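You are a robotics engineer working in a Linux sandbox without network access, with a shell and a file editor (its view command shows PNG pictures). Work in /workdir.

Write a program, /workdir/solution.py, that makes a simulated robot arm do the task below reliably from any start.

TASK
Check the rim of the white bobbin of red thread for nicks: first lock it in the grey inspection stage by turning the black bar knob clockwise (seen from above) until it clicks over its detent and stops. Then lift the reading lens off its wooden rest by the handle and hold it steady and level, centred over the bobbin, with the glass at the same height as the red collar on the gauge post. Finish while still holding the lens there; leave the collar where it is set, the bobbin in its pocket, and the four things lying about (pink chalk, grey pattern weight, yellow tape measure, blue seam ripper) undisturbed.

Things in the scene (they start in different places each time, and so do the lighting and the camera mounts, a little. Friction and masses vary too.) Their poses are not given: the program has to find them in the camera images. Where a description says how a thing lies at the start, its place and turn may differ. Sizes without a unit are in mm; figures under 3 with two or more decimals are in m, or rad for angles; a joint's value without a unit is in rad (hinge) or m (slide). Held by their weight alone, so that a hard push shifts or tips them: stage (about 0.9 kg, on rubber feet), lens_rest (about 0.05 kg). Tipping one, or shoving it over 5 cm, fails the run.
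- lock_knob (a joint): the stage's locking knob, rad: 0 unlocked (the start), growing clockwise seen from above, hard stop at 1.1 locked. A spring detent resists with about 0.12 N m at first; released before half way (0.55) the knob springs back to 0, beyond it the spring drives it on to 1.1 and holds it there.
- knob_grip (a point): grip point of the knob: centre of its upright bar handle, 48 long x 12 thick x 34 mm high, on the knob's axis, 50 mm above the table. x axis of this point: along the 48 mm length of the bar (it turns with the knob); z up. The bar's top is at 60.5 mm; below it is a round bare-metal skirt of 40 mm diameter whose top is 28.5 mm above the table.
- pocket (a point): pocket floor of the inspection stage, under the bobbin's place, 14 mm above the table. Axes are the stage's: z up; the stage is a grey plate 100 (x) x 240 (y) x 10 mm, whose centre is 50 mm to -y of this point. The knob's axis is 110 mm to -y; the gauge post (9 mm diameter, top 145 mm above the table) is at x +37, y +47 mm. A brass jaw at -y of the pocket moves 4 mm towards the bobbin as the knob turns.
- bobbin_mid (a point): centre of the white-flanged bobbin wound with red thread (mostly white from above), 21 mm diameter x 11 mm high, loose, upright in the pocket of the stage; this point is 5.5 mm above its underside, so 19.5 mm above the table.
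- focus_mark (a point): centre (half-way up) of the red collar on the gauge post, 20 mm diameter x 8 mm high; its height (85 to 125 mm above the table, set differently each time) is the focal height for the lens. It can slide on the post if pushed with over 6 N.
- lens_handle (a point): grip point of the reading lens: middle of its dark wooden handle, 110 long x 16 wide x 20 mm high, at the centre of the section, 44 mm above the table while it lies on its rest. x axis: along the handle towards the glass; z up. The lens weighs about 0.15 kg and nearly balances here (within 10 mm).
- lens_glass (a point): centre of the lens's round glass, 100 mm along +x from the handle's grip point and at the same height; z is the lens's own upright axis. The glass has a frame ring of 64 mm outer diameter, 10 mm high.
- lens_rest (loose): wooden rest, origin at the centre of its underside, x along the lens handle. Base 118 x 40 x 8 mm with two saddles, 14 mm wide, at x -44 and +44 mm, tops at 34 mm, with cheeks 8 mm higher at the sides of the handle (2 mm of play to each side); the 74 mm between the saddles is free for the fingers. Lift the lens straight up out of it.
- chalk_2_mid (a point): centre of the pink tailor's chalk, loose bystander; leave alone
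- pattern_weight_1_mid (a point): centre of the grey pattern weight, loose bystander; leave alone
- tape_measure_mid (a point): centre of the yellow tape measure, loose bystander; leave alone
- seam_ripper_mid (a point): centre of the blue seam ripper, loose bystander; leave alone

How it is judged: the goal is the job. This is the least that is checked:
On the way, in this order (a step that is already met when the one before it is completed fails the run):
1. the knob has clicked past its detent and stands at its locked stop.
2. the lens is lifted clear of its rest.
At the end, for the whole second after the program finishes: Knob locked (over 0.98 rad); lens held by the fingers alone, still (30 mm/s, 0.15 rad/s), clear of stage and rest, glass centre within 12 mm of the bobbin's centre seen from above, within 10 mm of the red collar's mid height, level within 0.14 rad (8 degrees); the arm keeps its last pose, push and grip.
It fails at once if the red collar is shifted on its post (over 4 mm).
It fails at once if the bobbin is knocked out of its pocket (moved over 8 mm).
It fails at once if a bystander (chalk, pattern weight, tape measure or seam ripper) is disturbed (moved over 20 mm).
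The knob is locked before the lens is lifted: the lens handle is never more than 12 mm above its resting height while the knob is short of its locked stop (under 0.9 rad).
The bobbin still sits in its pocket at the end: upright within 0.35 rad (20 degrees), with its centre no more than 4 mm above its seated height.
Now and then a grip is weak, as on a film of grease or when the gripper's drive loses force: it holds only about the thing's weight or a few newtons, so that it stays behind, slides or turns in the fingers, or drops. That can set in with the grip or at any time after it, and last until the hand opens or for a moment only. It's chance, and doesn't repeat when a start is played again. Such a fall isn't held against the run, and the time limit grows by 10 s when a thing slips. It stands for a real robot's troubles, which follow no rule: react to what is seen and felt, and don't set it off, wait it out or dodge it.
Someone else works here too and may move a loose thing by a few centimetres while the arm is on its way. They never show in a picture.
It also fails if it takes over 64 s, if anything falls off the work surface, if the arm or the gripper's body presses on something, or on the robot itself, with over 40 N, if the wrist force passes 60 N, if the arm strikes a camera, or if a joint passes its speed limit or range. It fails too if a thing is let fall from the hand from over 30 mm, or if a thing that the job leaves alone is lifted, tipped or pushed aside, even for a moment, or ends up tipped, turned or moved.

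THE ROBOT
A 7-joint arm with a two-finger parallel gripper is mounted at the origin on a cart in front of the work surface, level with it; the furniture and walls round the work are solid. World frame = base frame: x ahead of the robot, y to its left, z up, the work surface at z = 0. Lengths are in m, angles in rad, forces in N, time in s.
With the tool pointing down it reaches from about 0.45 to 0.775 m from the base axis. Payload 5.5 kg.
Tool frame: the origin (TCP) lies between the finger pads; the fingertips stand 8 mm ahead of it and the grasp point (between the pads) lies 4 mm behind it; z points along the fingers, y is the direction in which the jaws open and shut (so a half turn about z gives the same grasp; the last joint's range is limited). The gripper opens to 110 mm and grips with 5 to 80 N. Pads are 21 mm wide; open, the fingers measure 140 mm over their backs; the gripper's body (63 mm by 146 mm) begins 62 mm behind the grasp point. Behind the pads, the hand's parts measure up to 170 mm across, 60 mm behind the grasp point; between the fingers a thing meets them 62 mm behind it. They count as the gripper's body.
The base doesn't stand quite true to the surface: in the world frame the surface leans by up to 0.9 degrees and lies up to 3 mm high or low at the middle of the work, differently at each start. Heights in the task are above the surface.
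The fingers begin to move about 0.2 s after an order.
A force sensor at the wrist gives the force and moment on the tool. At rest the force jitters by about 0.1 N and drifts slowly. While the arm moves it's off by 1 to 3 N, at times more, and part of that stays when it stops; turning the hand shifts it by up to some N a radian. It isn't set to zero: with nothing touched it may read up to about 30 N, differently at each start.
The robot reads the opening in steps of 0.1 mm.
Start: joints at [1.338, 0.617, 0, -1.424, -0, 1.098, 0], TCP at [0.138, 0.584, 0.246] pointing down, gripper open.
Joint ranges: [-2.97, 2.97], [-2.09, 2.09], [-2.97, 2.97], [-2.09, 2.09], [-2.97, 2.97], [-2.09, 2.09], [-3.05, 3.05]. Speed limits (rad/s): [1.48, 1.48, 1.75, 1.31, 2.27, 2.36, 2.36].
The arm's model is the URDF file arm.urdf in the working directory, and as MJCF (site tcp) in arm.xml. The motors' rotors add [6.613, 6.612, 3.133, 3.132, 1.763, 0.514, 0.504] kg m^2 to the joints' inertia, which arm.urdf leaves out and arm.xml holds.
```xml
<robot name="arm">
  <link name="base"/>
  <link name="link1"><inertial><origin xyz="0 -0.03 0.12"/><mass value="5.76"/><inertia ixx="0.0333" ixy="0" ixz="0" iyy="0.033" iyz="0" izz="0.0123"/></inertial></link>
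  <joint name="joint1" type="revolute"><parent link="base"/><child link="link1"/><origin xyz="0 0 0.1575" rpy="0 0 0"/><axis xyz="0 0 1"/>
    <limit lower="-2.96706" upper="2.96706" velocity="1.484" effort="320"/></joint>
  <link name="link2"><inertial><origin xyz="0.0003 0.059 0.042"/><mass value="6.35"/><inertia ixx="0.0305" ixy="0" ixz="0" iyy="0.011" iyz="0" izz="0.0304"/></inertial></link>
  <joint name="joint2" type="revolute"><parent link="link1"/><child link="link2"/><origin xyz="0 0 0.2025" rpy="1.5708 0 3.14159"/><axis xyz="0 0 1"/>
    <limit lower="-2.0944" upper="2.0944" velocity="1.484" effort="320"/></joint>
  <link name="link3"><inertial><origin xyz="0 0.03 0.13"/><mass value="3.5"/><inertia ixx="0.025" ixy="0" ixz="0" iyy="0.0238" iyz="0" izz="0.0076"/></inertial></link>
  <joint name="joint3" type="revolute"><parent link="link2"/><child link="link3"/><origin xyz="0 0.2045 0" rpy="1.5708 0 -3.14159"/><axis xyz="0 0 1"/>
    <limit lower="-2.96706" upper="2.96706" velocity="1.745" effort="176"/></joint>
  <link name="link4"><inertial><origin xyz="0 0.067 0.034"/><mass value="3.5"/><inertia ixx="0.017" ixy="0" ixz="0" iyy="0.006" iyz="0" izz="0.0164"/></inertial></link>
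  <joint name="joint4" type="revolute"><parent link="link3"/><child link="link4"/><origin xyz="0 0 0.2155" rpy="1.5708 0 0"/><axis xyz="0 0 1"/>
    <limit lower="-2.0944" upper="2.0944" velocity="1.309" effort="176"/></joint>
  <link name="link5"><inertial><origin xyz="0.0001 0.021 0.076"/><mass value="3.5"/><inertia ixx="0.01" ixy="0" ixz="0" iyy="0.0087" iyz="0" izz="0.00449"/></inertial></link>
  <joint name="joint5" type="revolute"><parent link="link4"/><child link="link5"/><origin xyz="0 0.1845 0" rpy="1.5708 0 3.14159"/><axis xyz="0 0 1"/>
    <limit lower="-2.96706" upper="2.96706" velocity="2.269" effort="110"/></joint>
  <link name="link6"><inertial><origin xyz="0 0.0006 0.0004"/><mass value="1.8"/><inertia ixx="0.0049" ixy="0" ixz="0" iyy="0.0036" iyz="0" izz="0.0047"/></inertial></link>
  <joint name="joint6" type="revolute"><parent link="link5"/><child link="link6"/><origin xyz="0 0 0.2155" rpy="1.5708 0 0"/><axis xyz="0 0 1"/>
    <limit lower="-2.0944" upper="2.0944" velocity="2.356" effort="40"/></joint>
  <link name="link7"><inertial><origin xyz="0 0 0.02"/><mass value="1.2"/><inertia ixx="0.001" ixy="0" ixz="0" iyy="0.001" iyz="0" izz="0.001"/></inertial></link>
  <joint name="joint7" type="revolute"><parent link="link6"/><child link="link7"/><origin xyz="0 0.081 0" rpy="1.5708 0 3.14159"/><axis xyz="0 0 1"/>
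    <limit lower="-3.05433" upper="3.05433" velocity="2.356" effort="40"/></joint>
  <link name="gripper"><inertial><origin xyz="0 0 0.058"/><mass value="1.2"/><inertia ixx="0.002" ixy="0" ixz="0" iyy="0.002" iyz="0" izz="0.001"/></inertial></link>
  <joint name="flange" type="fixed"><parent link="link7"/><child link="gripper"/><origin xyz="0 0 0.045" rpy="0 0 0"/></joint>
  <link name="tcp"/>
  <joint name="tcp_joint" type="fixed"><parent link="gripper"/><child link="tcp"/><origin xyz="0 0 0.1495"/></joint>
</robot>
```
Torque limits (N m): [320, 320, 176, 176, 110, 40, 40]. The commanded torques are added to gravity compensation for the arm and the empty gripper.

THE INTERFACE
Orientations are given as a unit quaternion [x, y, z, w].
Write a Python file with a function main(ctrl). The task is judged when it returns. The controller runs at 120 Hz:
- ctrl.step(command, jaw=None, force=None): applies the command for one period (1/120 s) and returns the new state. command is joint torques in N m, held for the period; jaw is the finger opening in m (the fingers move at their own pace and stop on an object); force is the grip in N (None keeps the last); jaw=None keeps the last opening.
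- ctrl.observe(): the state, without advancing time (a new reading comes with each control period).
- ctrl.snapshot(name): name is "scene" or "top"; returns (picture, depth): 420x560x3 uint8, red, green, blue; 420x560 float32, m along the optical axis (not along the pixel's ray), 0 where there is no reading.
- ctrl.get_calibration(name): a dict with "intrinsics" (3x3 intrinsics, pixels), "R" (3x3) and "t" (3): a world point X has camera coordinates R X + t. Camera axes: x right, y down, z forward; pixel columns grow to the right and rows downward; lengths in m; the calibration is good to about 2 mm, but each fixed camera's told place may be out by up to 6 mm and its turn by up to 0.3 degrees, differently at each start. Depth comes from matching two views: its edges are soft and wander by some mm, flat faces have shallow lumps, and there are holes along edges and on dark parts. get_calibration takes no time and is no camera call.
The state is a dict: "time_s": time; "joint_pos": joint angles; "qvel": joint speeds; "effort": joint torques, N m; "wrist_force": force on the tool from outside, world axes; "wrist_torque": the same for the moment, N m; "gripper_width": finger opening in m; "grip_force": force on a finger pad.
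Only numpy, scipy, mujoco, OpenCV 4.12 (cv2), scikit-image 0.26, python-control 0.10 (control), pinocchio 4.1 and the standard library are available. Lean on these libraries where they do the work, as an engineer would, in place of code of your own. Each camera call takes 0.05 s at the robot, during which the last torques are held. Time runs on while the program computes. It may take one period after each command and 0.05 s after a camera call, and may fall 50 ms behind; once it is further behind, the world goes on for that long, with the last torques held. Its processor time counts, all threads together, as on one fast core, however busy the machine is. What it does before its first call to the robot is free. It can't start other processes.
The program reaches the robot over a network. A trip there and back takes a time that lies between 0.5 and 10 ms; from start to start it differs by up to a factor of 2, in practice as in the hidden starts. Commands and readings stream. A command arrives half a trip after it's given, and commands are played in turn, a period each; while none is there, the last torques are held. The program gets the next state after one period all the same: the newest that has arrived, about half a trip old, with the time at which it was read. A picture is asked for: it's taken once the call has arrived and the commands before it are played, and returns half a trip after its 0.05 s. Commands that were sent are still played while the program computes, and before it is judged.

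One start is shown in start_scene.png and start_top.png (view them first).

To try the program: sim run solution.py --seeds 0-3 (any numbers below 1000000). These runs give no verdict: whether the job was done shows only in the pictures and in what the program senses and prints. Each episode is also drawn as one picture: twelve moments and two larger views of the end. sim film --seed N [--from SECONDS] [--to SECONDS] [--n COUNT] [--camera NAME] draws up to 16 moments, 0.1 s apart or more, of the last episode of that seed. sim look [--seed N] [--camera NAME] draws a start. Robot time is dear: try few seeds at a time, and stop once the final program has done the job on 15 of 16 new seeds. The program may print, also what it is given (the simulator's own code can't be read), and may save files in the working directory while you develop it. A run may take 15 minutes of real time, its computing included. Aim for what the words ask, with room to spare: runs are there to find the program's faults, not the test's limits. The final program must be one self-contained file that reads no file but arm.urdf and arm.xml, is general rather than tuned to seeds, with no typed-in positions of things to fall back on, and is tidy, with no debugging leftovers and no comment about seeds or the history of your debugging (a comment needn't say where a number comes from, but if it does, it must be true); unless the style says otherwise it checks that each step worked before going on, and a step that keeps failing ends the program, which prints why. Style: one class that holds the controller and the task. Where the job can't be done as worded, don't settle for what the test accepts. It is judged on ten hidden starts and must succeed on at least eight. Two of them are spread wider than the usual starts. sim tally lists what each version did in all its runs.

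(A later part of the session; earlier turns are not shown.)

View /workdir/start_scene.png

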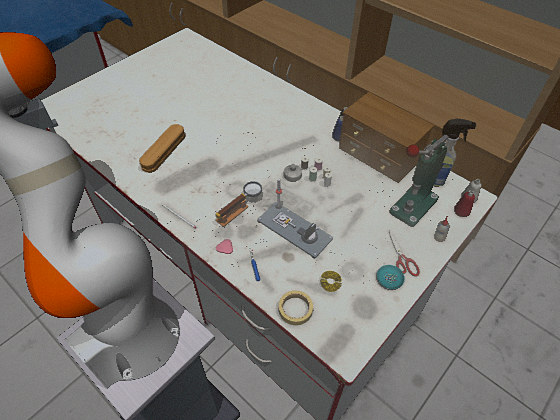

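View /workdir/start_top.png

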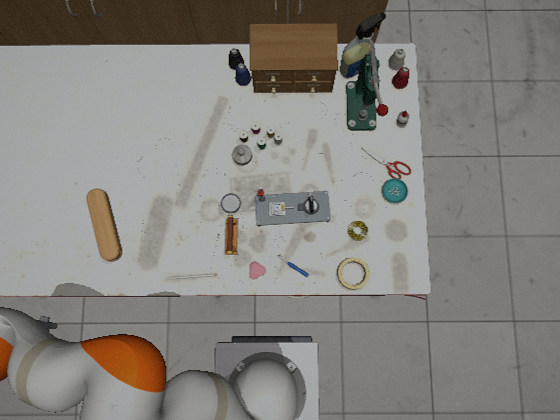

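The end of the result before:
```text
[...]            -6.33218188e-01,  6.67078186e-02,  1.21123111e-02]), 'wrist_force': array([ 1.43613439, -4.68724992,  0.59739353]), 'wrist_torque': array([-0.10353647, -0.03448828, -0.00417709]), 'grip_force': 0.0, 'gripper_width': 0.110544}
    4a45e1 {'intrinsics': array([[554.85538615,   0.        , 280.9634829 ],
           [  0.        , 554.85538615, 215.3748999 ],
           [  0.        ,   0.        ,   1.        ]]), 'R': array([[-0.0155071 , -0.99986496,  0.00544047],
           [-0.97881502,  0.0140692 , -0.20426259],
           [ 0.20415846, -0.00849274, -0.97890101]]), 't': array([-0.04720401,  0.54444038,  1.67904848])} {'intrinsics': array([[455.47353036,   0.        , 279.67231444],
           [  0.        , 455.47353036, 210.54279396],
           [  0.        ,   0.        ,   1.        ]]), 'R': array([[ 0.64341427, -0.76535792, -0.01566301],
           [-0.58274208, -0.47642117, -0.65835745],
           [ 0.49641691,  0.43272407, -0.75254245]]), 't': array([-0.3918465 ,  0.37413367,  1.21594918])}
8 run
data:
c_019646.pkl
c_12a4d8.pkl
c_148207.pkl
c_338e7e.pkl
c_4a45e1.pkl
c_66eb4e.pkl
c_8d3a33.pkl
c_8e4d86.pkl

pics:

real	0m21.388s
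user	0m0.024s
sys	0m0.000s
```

```bash
cd /workdir; i=0; for h in 338e7e 66eb4e 019646 148207 12a4d8 8e4d86 8d3a33 4a45e1; do mv data/c_$h.pkl data/s$i.pkl; i=$((i+1)); done
cat > v.py <<'E'
import numpy as np,pickle,cv2
def cloud(cal,d):
    K=cal['intrinsics'];v,u=np.mgrid[:420,:560]
    P=np.stack([(u-K[0,2])/K[0,0]*d,(v-K[1,2])/K[1,1]*d,d],-1)
    return (P-cal['t'])@cal['R']
def proj(cal,X):
    p=cal['intrinsics']@(cal['R']@X+cal['t']);return p[:2]/p[2]
if __name__=='__main__':
  for cam in('top','scene'):
    T=[]
    for s in range(8):
        D=pickle.load(open(f'data/s{s}.pkl','rb'))[cam]
        im=np.mean([x[0] for x in D['shots']],0).astype(np.uint8)
        u,v=proj(D['cal'],np.array([.6,0,0])).astype(int)
        T.append(cv2.resize(im[v-80:v+80,u-100:u+100,::-1],None,fx=2.5,fy=2.5,interpolation=cv2.INTER_CUBIC))
    cv2.imwrite(f'pics/all_{cam}.png',np.vstack([np.hstack(T[:4]),np.hstack(T[4:])]))
  rows=[]
  for cam in('top','scene'):
    D=pickle.load(open(f'data/s0.pkl','rb'))[cam]
    ds=np.array([x[1] for x in D['shots']]);n=(ds>0).sum(0);d=ds.sum(0)/np.maximum(n,1)
    u,v=proj(D['cal'],np.array([.58,0.02,0.02])).astype(int)
    sl=np.s_[v-45:v+45,u-65:u+65]
    print(np.median(ds.std(0)[sl]),np.array([x[0] for x in D['shots']]).std(0)[sl].mean())
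    o=[D['shots'][0][0][sl][...,::-1]]
    for dd in(ds[0],d):
        z=cloud(D['cal'],dd)[...,2];c=cv2.applyColorMap(np.clip((z+.015)/.09*255,0,255).astype(np.uint8),cv2.COLORMAP_TURBO);c[dd==0]=0;o.append(c[sl])
    rows.append(cv2.resize(np.hstack(o),None,fx=5,fy=5,interpolation=cv2.INTER_NEAREST))
  cv2.imwrite('pics/d.png',np.vstack(rows))
E
python3 v.py
```

View /workdir/pics/all_top.png

View /workdir/pics/all_scene.png

View /workdir/pics/d.png

```text
0.0043927766 1.3955094150364717
0.0034738323 2.1237343752508417
```

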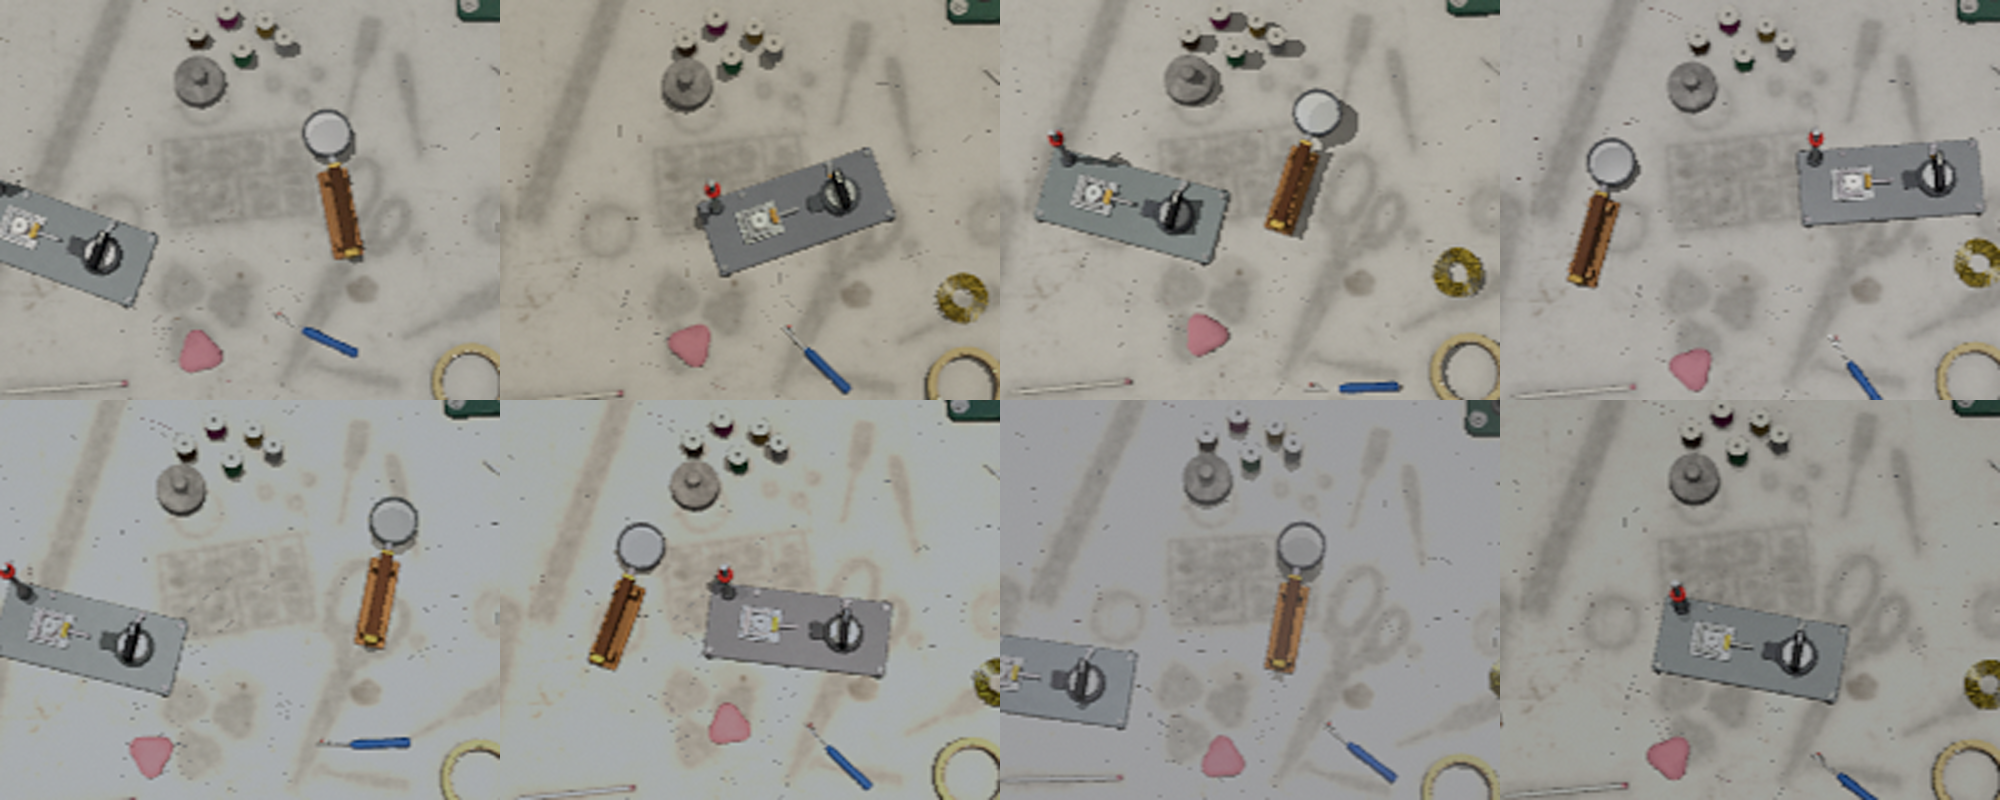

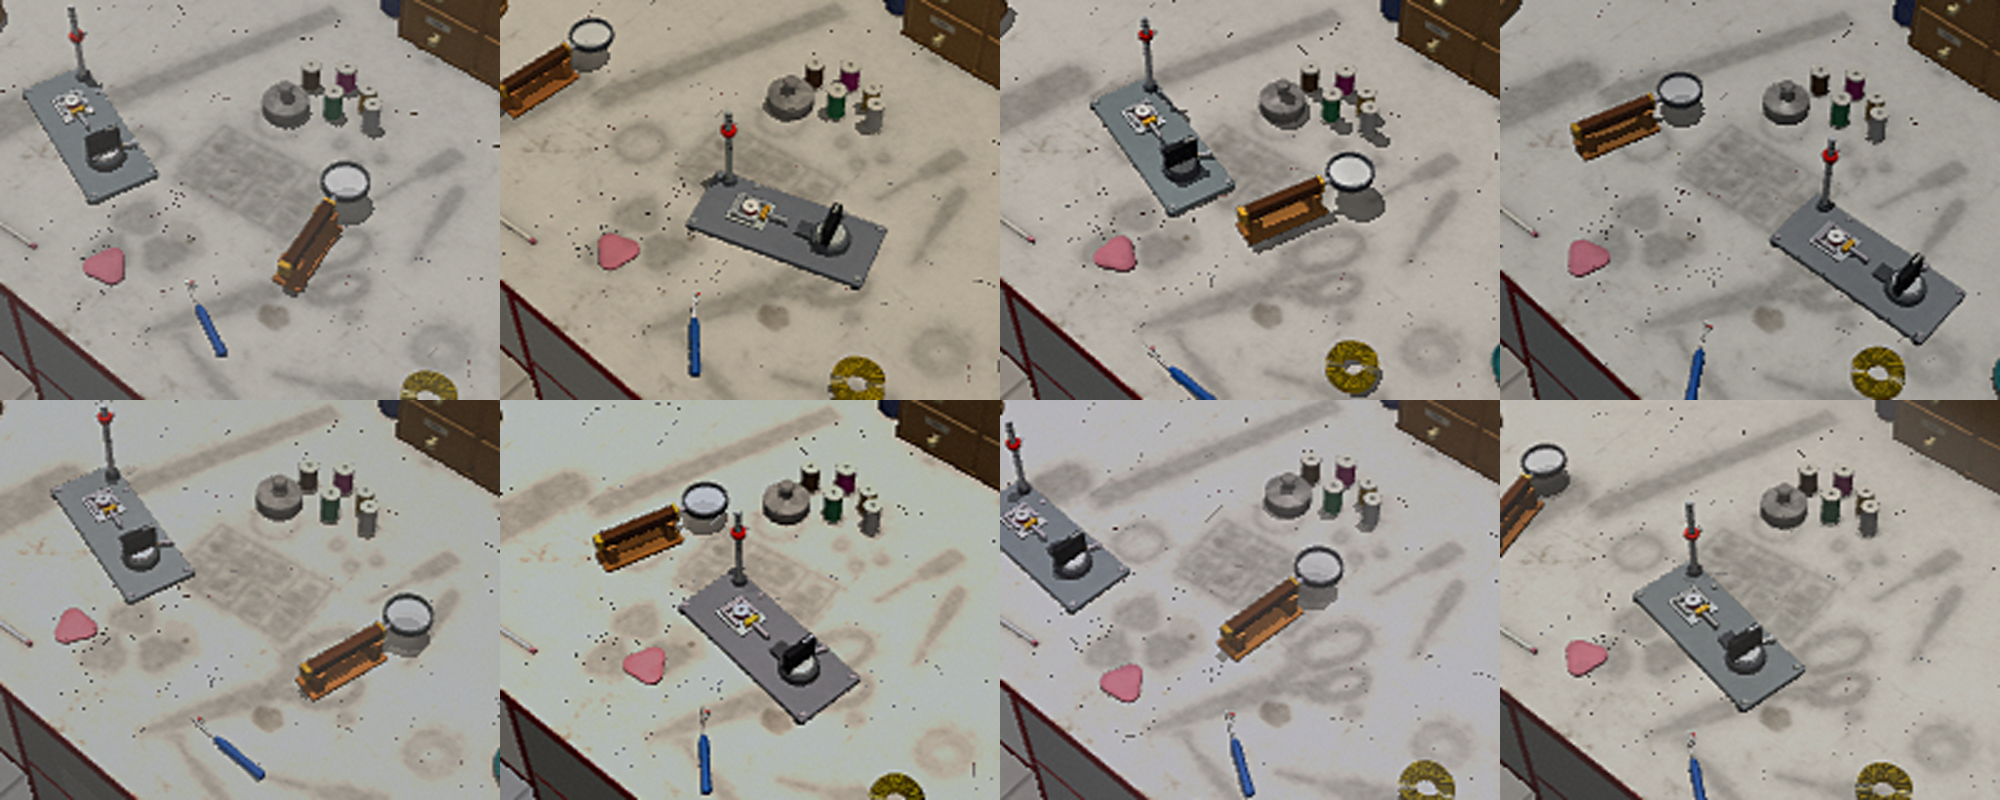

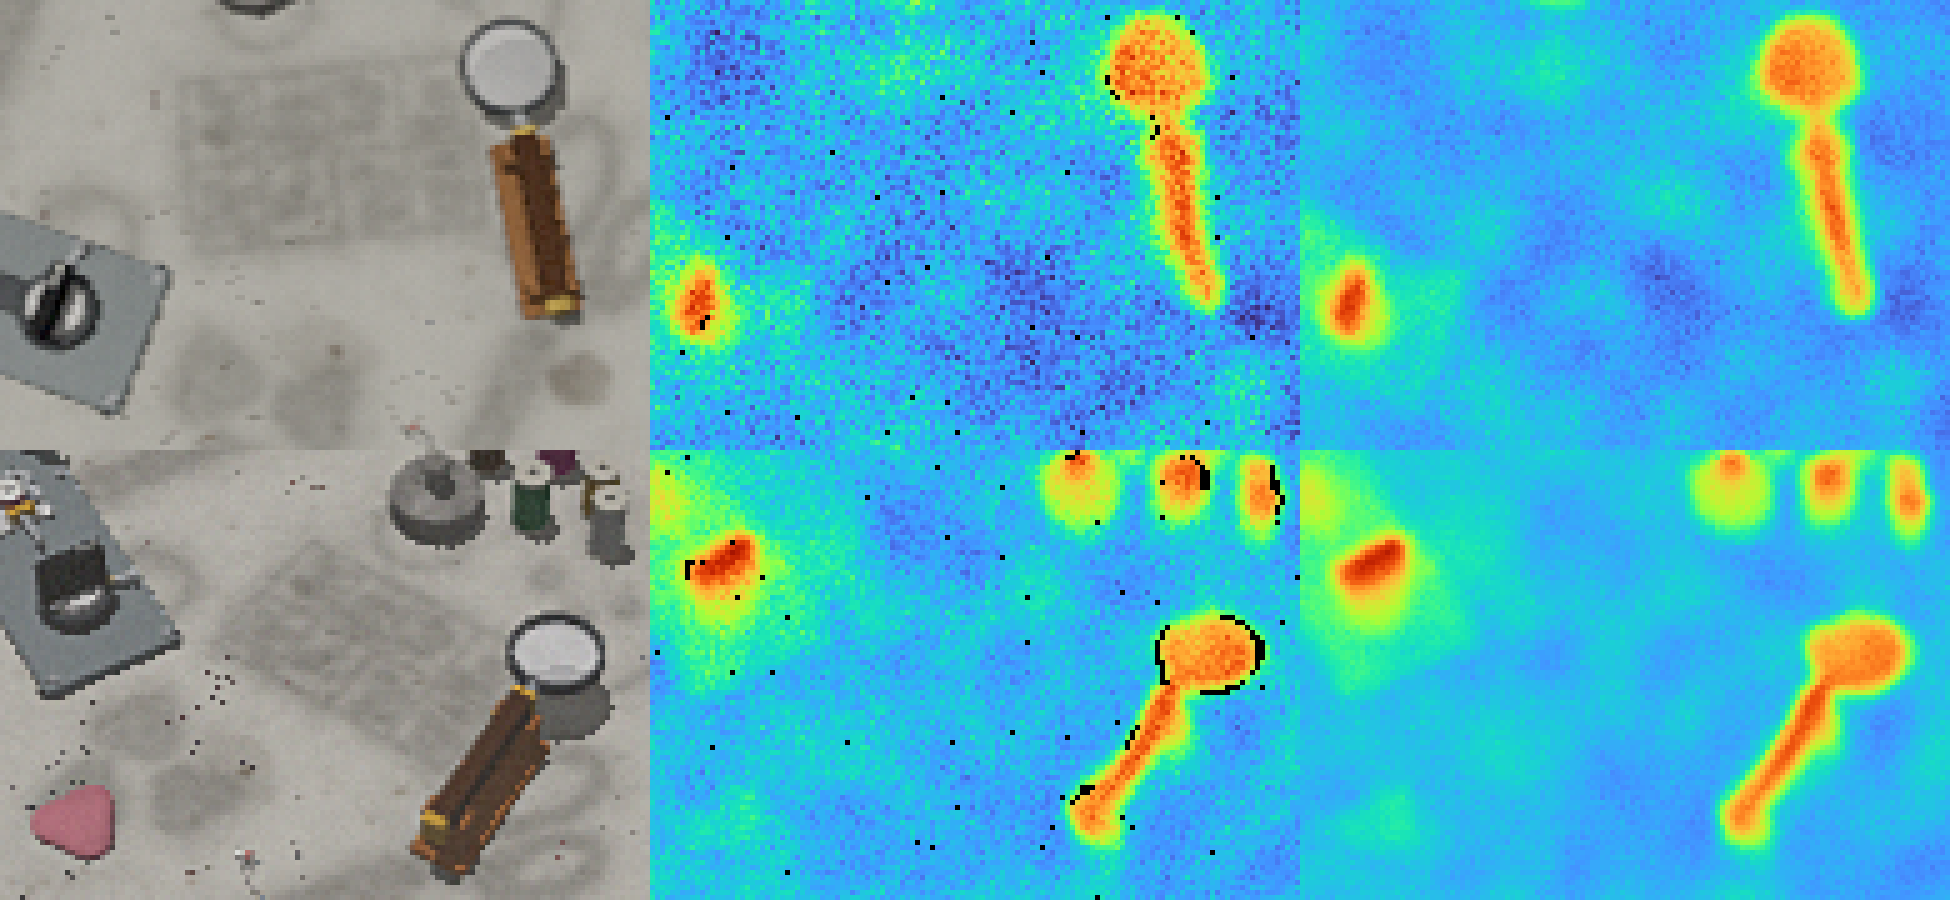

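```bash
cd /workdir; cat > v2.py <<'E'
from v import *
rows=[]
for cam in('top','scene'):
  T=[]
  for s,c in((1,(.57,-.05,.03)),(2,(.57,.14,.03)),(3,(.57,.2,.03))):
    D=pickle.load(open(f'data/s{s}.pkl','rb'))[cam]
    im=np.clip(np.mean([x[0] for x in D['shots']],0)*1.3,0,255).astype(np.uint8)
    u,v=proj(D['cal'],np.array(c)).astype(int)
    T.append(cv2.resize(im[v-48:v+42,u-46:u+46,::-1],None,fx=7,fy=7,interpolation=cv2.INTER_NEAREST))
  rows.append(np.hstack(T))
cv2.imwrite('pics/z.png',np.vstack(rows))
E
python3 v2.py; sim look --seed 11; sim tally; python3 -c "import mujoco,sys;print(mujoco.__version__,sys.version)"; python3 -c "import matplotlib"
```

View /workdir/pics/z.png

```text
picture: /workdir/pics/look_1.png
version 1, cap.py: 8 runs, on seeds 0-7; peak wrist force 0 N, highest fall 0 mm, largest shift of a thing to be left alone 0 mm
The program as it stands hasn't run.
3.10.0 3.13.15 (main, Aug  5 2026, 12:25:43) [GCC 15.3.0]
```

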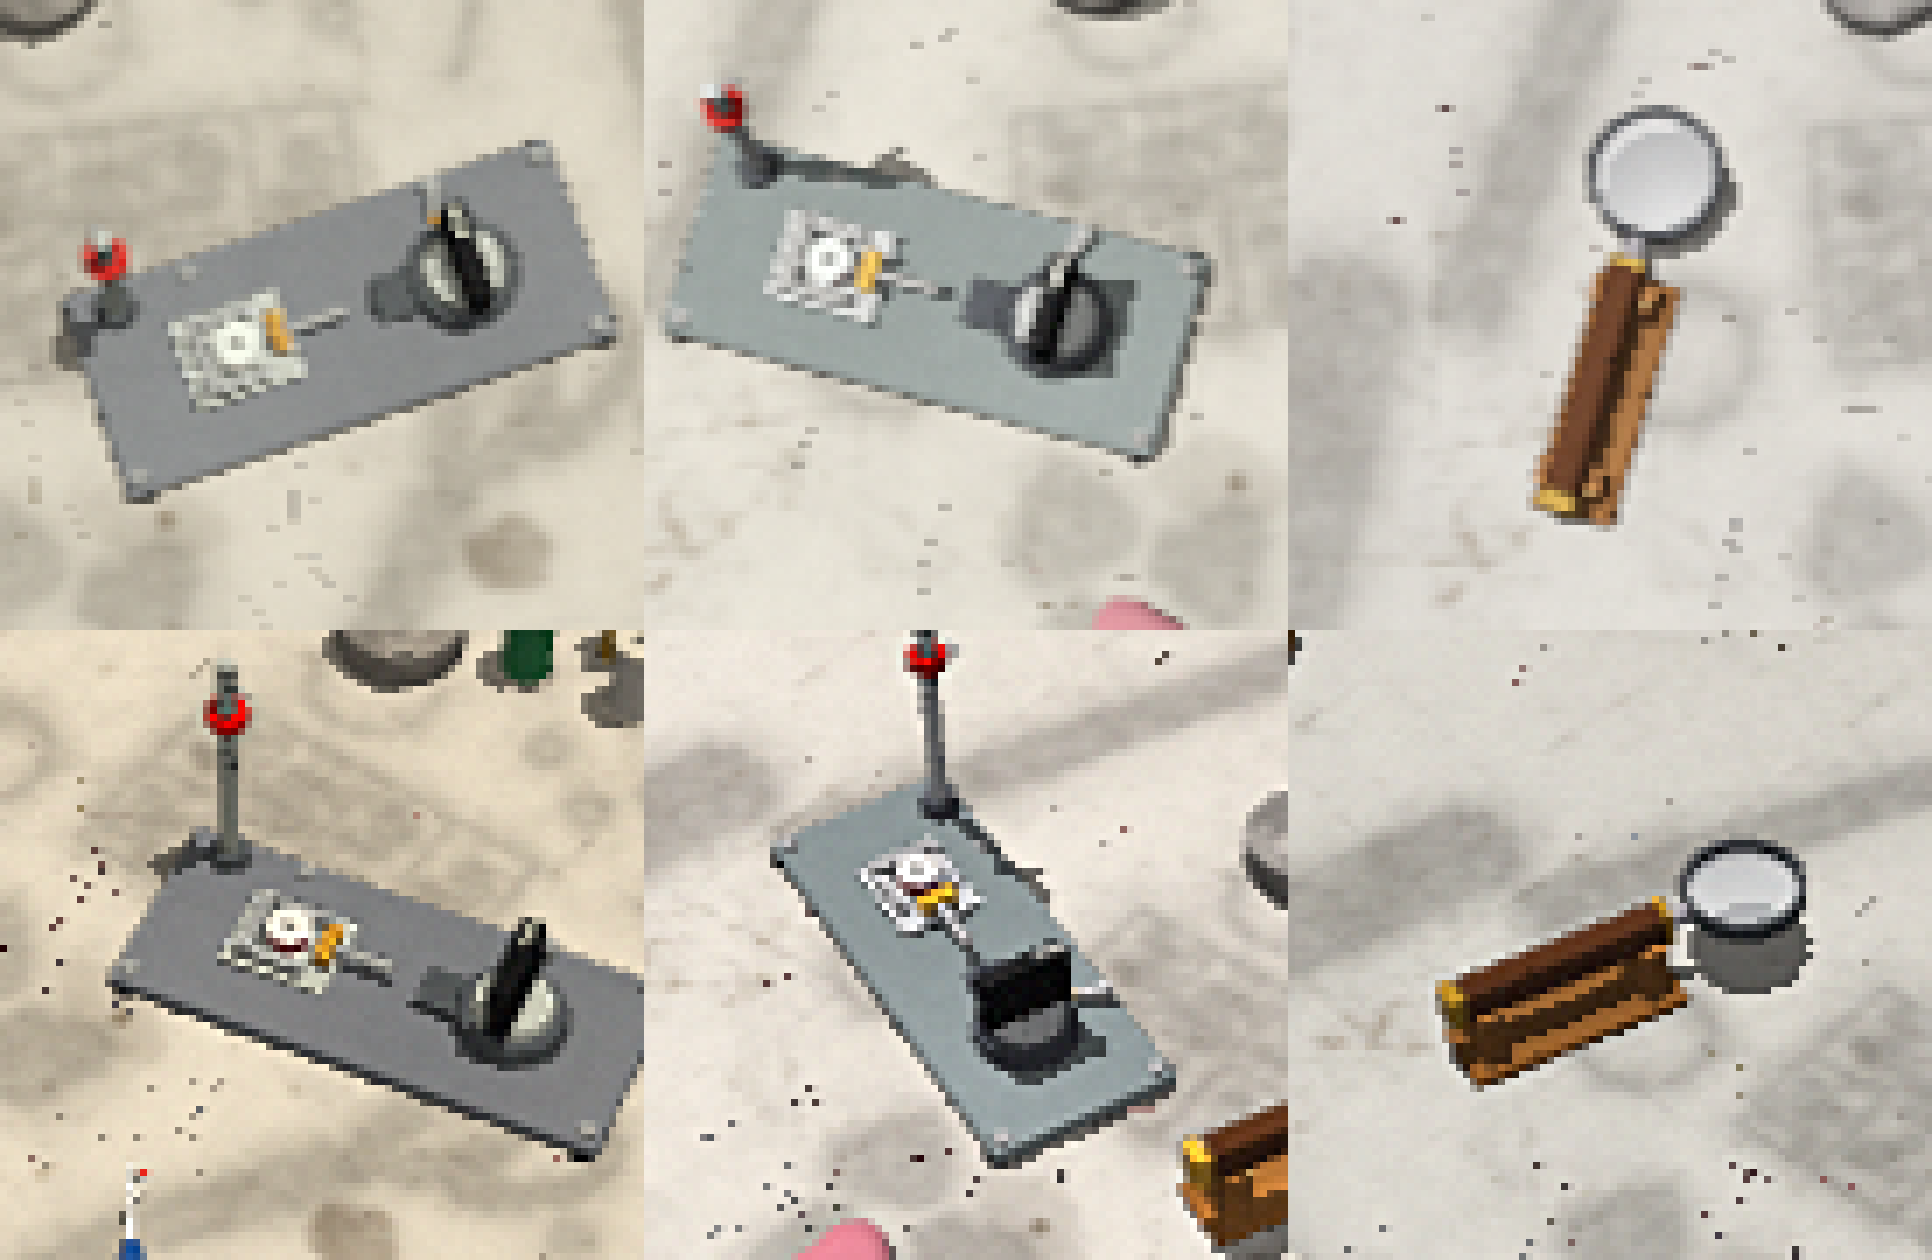

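```bash
cd /workdir; cat > v3.py <<'E'
from v import *
rows=[]
for s in range(8):
  T=[]
  for cam in('top','scene'):
    D=pickle.load(open(f'data/s{s}.pkl','rb'))[cam]
    out=[]
    for im,d in D['shots'][:3]:
      P=cloud(D['cal'],d);m=(d>0)&(P[...,0]>.38)&(P[...,0]<.9)&(abs(P[...,1]-.05)<.45)&(abs(P[...,2])<.03)
      p=P[m];A=np.c_[p[:,0]-.6,p[:,1],np.ones(len(p))];k=np.ones(len(p),bool)
      for _ in range(4):
        c=np.linalg.lstsq(A[k],p[k,2],rcond=None)[0];k=abs(A@c-p[:,2])<.009
      out.append(np.round(c*1000,1))
    w=np.median(im[m],0)
    print(s,cam,*out,w,np.round(-D['cal']['R'].T@D['cal']['t'],2))
    c=im/w;r,g,b=c.transpose(2,0,1)
    wood=((r-b)/(r+b+.05)>.25)&(P[...,2]>.03)&(abs(P[...,1])<.35)&(abs(P[...,0]-.55)<.15)
    v,u=np.median(np.argwhere(wood),0).astype(int);sl=np.s_[v-45:v+25,u-30:u+45]
    f=lambda x:cv2.applyColorMap(np.clip(x[sl]*255,0,255).astype(np.uint8),cv2.COLORMAP_TURBO)
    T+=[np.clip(c[sl][...,::-1]*200,0,255).astype(np.uint8),f((r-g)/(r+g+.05)*2.5),f((g-b)*2)]
  rows.append(np.hstack(T))
cv2.imwrite('pics/z.png',cv2.resize(np.vstack(rows),None,fx=3,fy=3,interpolation=cv2.INTER_NEAREST))
E
python3 v3.py
cat > dyn.py <<'E'
import numpy as np, mujoco, pickle
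m=mujoco.MjModel.from_xml_path('arm.xml');d=mujoco.MjData(m)
def main(ctrl):
    s=ctrl.observe();q0=s['joint_pos'].copy();I=np.zeros(7);L=[]
    W=16.
    def go(q0,q1,T,jaw=None,force=None):
        nonlocal s,I
        for k in range(int(T*120)):
            u=(k+1)/int(T*120);a=10*u**3-15*u**4+6*u**5;b=30*u*u*(1-u)**2/T;c=(60*u-180*u*u+120*u**3)/T/T
            e=q0+a*(q1-q0)-s['joint_pos']
            d.qpos[:]=s['joint_pos'];d.qvel[:]=s['qvel'];d.qacc[:]=c*(q1-q0)+W*W*e+1.7*W*(b*(q1-q0)-s['qvel'])
            mujoco.mj_inverse(m,d)
            s=ctrl.step(d.qfrc_inverse.copy(),jaw,force);L.append(dict(s,e=e,tau=d.qfrc_inverse.copy()))
    m.opt.gravity[:]=0
    q1=np.array([0,.5,0,-1.6,0,1.04,0]);q2=q1+[0,0,0,0,0,0,1.1]
    go(q0,q1,2.2);go(q1,q1,1.5,.0,20);go(q1,q2,1.5,.06);go(q2,q2,.6)
    pickle.dump(L,open('data/dyn.pkl','wb'))
E
sim run dyn.py --seeds 0
cat > pl.py <<'E'
import pickle,sys,numpy as np,matplotlib;matplotlib.use('Agg');import matplotlib.pyplot as plt
L=pickle.load(open(sys.argv[1],'rb'))
if isinstance(L,dict):L=L['log']
if len(sys.argv)>2:L=[x for x in L if float(sys.argv[2])<x['time_s']<float(sys.argv[3])]
ks=[k for k in['e','tau','p','wrist_force','wrist_torque','gripper_width','grip_force'] if k in L[0]]
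f,a=plt.subplots(len(ks),figsize=(15,14),sharex=True)
for x,k in zip(a,ks):x.plot([l['time_s'] for l in L],[l[k] for l in L]);x.set_ylabel(k);x.grid()
plt.tight_layout();plt.savefig('pics/pl.png')
E
python3 pl.py data/dyn.pkl
```

View /workdir/pics/z.png

View /workdir/pics/pl.png

```text
0 top [3.2 8.3 5.9] [1.1 8.5 6.1] [0.3 7.4 6.2] [168. 166. 158.] [ 0.2  -0.03  1.77]
0 scene [-4.5 12.5  7.7] [-4.9 13.   7.8] [-4.4 12.1  7.9] [170. 167. 160.] [-0.11 -0.65  1.17]
1 top [-10.8   1.1  -2.2] [-12.7  -0.4  -2.1] [-13.3   1.2  -2.3] [167. 162. 148.] [ 0.22 -0.03  1.76]
1 scene [-12.6   2.1   0.2] [-13.2   2.    0.3] [-11.8   2.8   0.3] [173. 162. 144.] [-0.08 -0.62  1.18]
2 top [ 8.4 11.7  2.9] [ 6.3 12.8  3.1] [ 7.7 12.3  2.9] [172. 168. 159.] [ 0.18 -0.05  1.79]
2 scene [ 3.9 16.2 -1.3] [ 2.5 16.5 -1.4] [ 5.1 16.3 -1.3] [175. 169. 160.] [-0.12 -0.65  1.17]
3 top [13.9 -0.9  1.6] [12.5 -0.5  1.7] [14.4 -2.   2.2] [168. 165. 160.] [ 0.18 -0.04  1.78]
3 scene [18.7  0.2  1. ] [18.2  0.6  1. ] [17.4  1.5  1.2] [161. 158. 151.] [-0.12 -0.63  1.17]
4 top [-16.3  -4.2   1.5] [-14.7  -4.8   1.7] [-14.6  -5.    1.5] [167. 171. 170.] [ 0.22 -0.03  1.76]
4 scene [-8.7 -3.5  3.1] [-8.7 -4.8  3.1] [-8.5 -4.3  3.3] [171. 173. 165.] [-0.09 -0.62  1.2 ]
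5 top [ -2.   12.1 -11. ] [ -0.8  10.9 -10.6] [ -2.9   9.9 -10.8] [167. 171. 166.] [ 0.18 -0.05  1.79]
5 scene [-3.4  9.8  1.7] [-3.3 10.3  1.7] [-4.3  9.8  1.6] [178. 182. 170.] [-0.1  -0.63  1.16]
6 top [-11.6   1.8  13.1] [-9.1  0.1 13.1] [-8.6  0.9 12.7] [156. 156. 157.] [ 0.2  -0.05  1.79]
6 scene [-11.9   1.4   7.5] [-10.9   1.9   7.4] [-10.7   2.8   7.3] [179. 177. 174.] [-0.08 -0.62  1.2 ]
7 top [13.2 13.5  1.9] [10.6 11.7  1.9] [12.5 12.2  2.2] [157. 155. 149.] [ 0.19 -0.04  1.76]
7 scene [ 4.5 13.5  3. ] [ 6.6 14.3  3. ] [ 6.4 14.4  3.1] [182. 177. 168.] [-0.13 -0.65  1.16]
seed 0: ran (7.11 s)
  peaks (forces smoothed over 0.04 s; joint_speed as a share of its limit): {'wrist_N': 2.37, 'joint_speed': 0.77}
seed 0 drawn, picture: /workdir/pics/film_9_0.png
1 run
```

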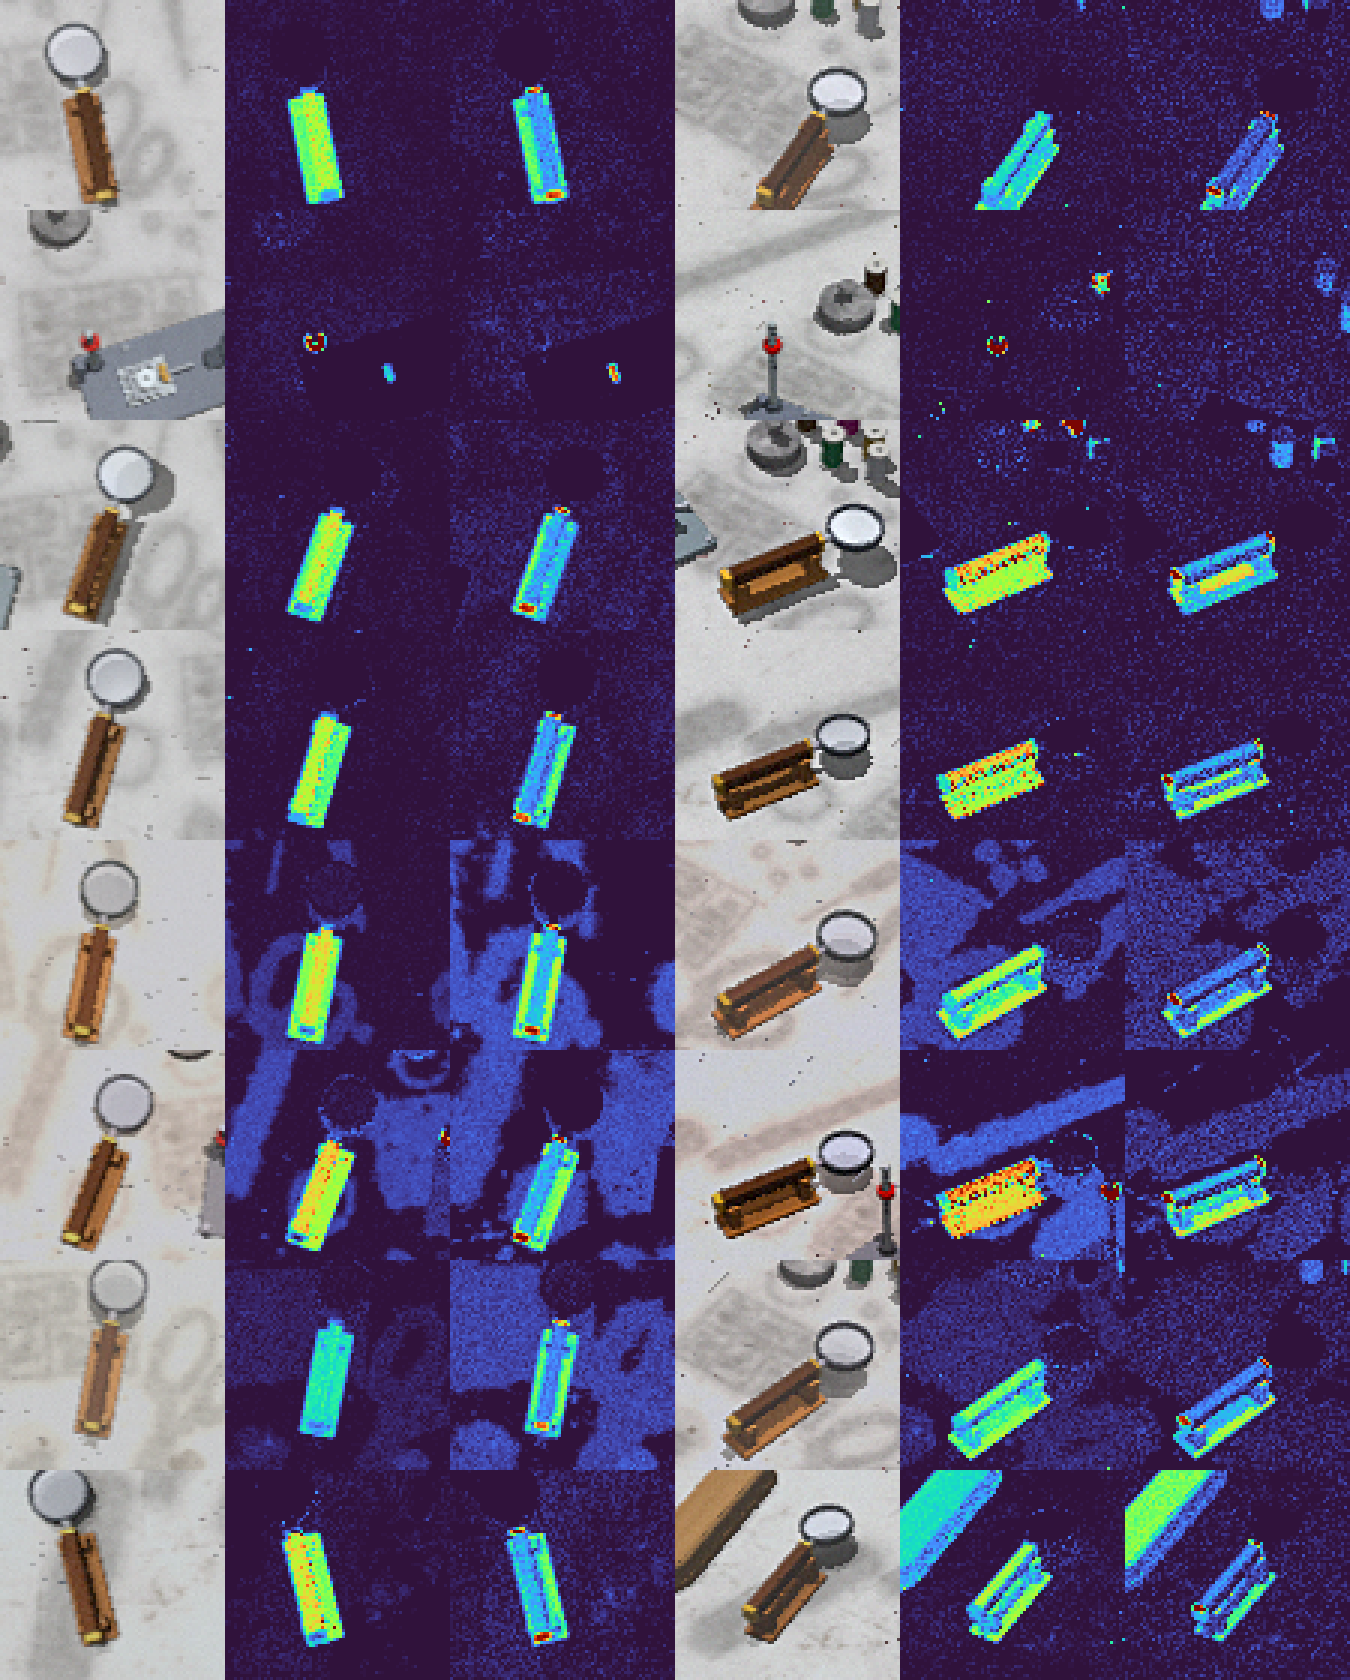

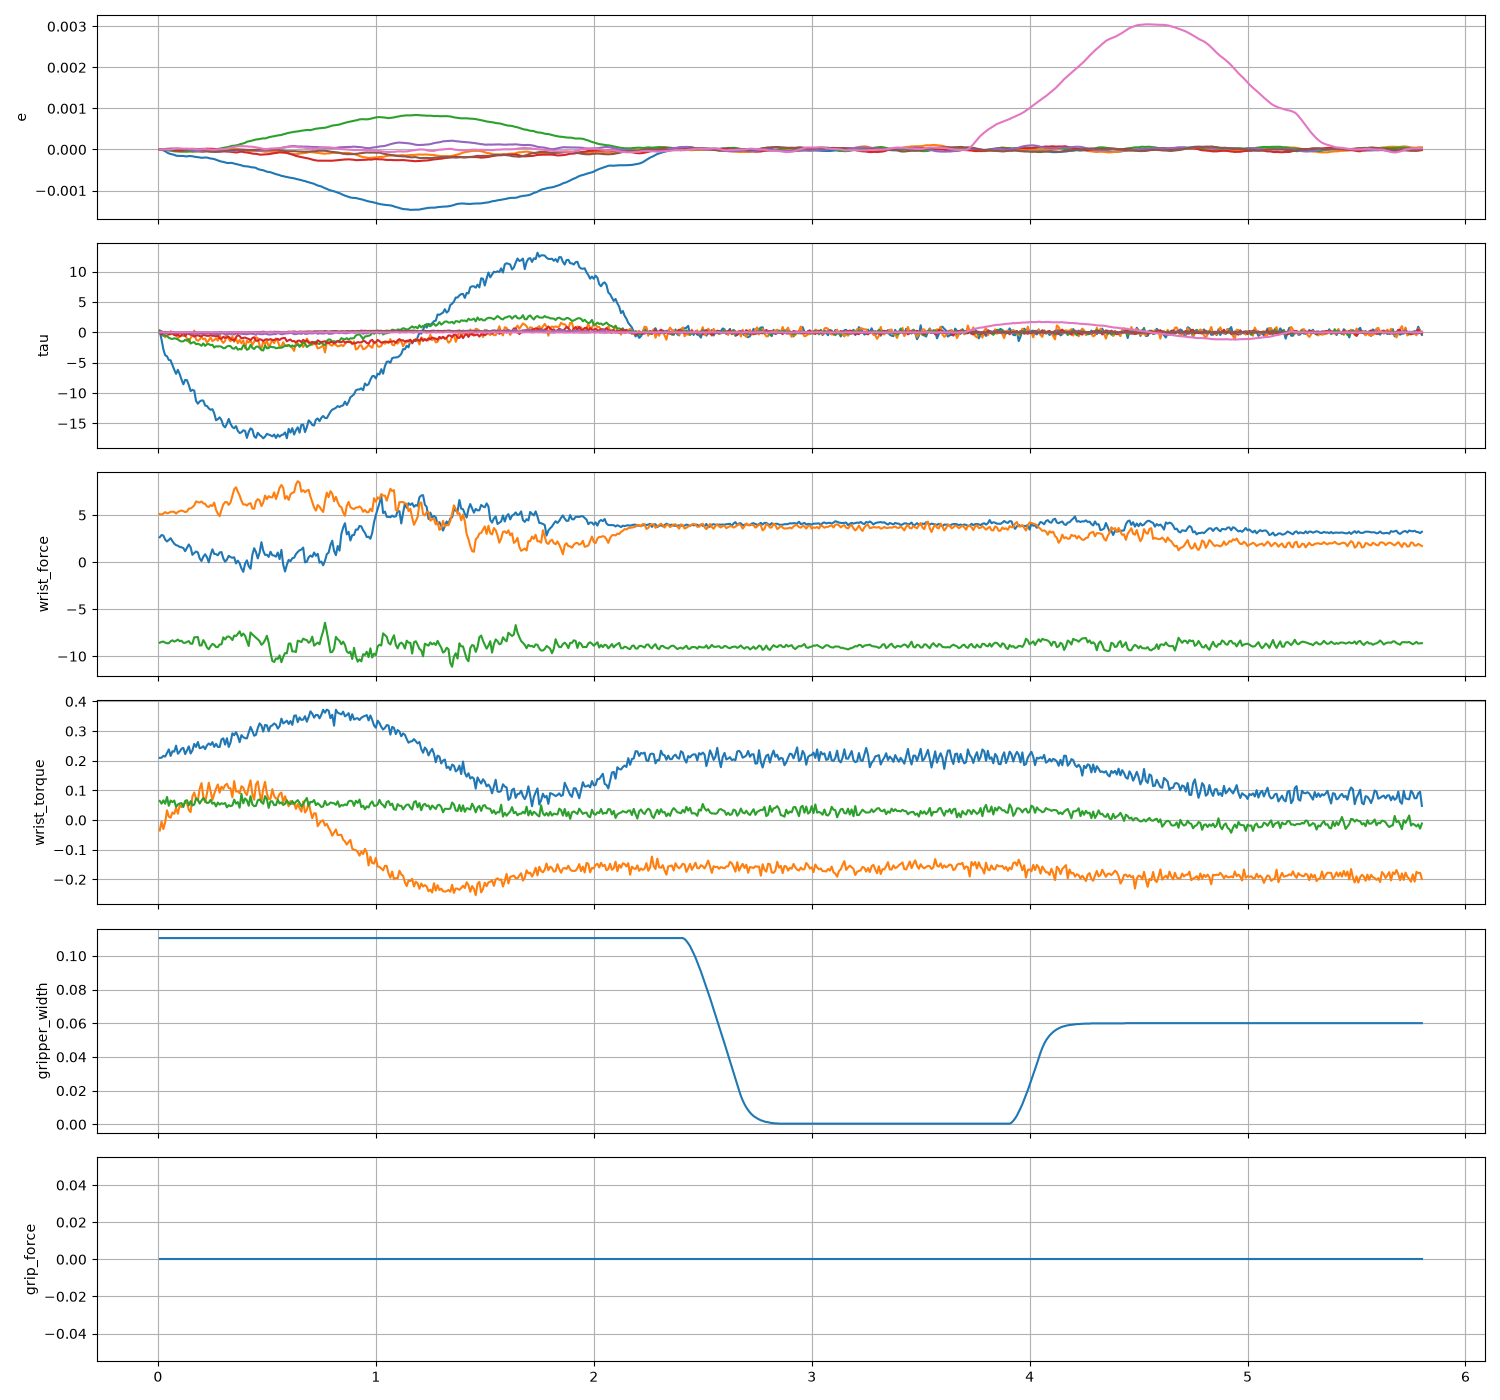

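View /workdir/pics/film_9_0.png

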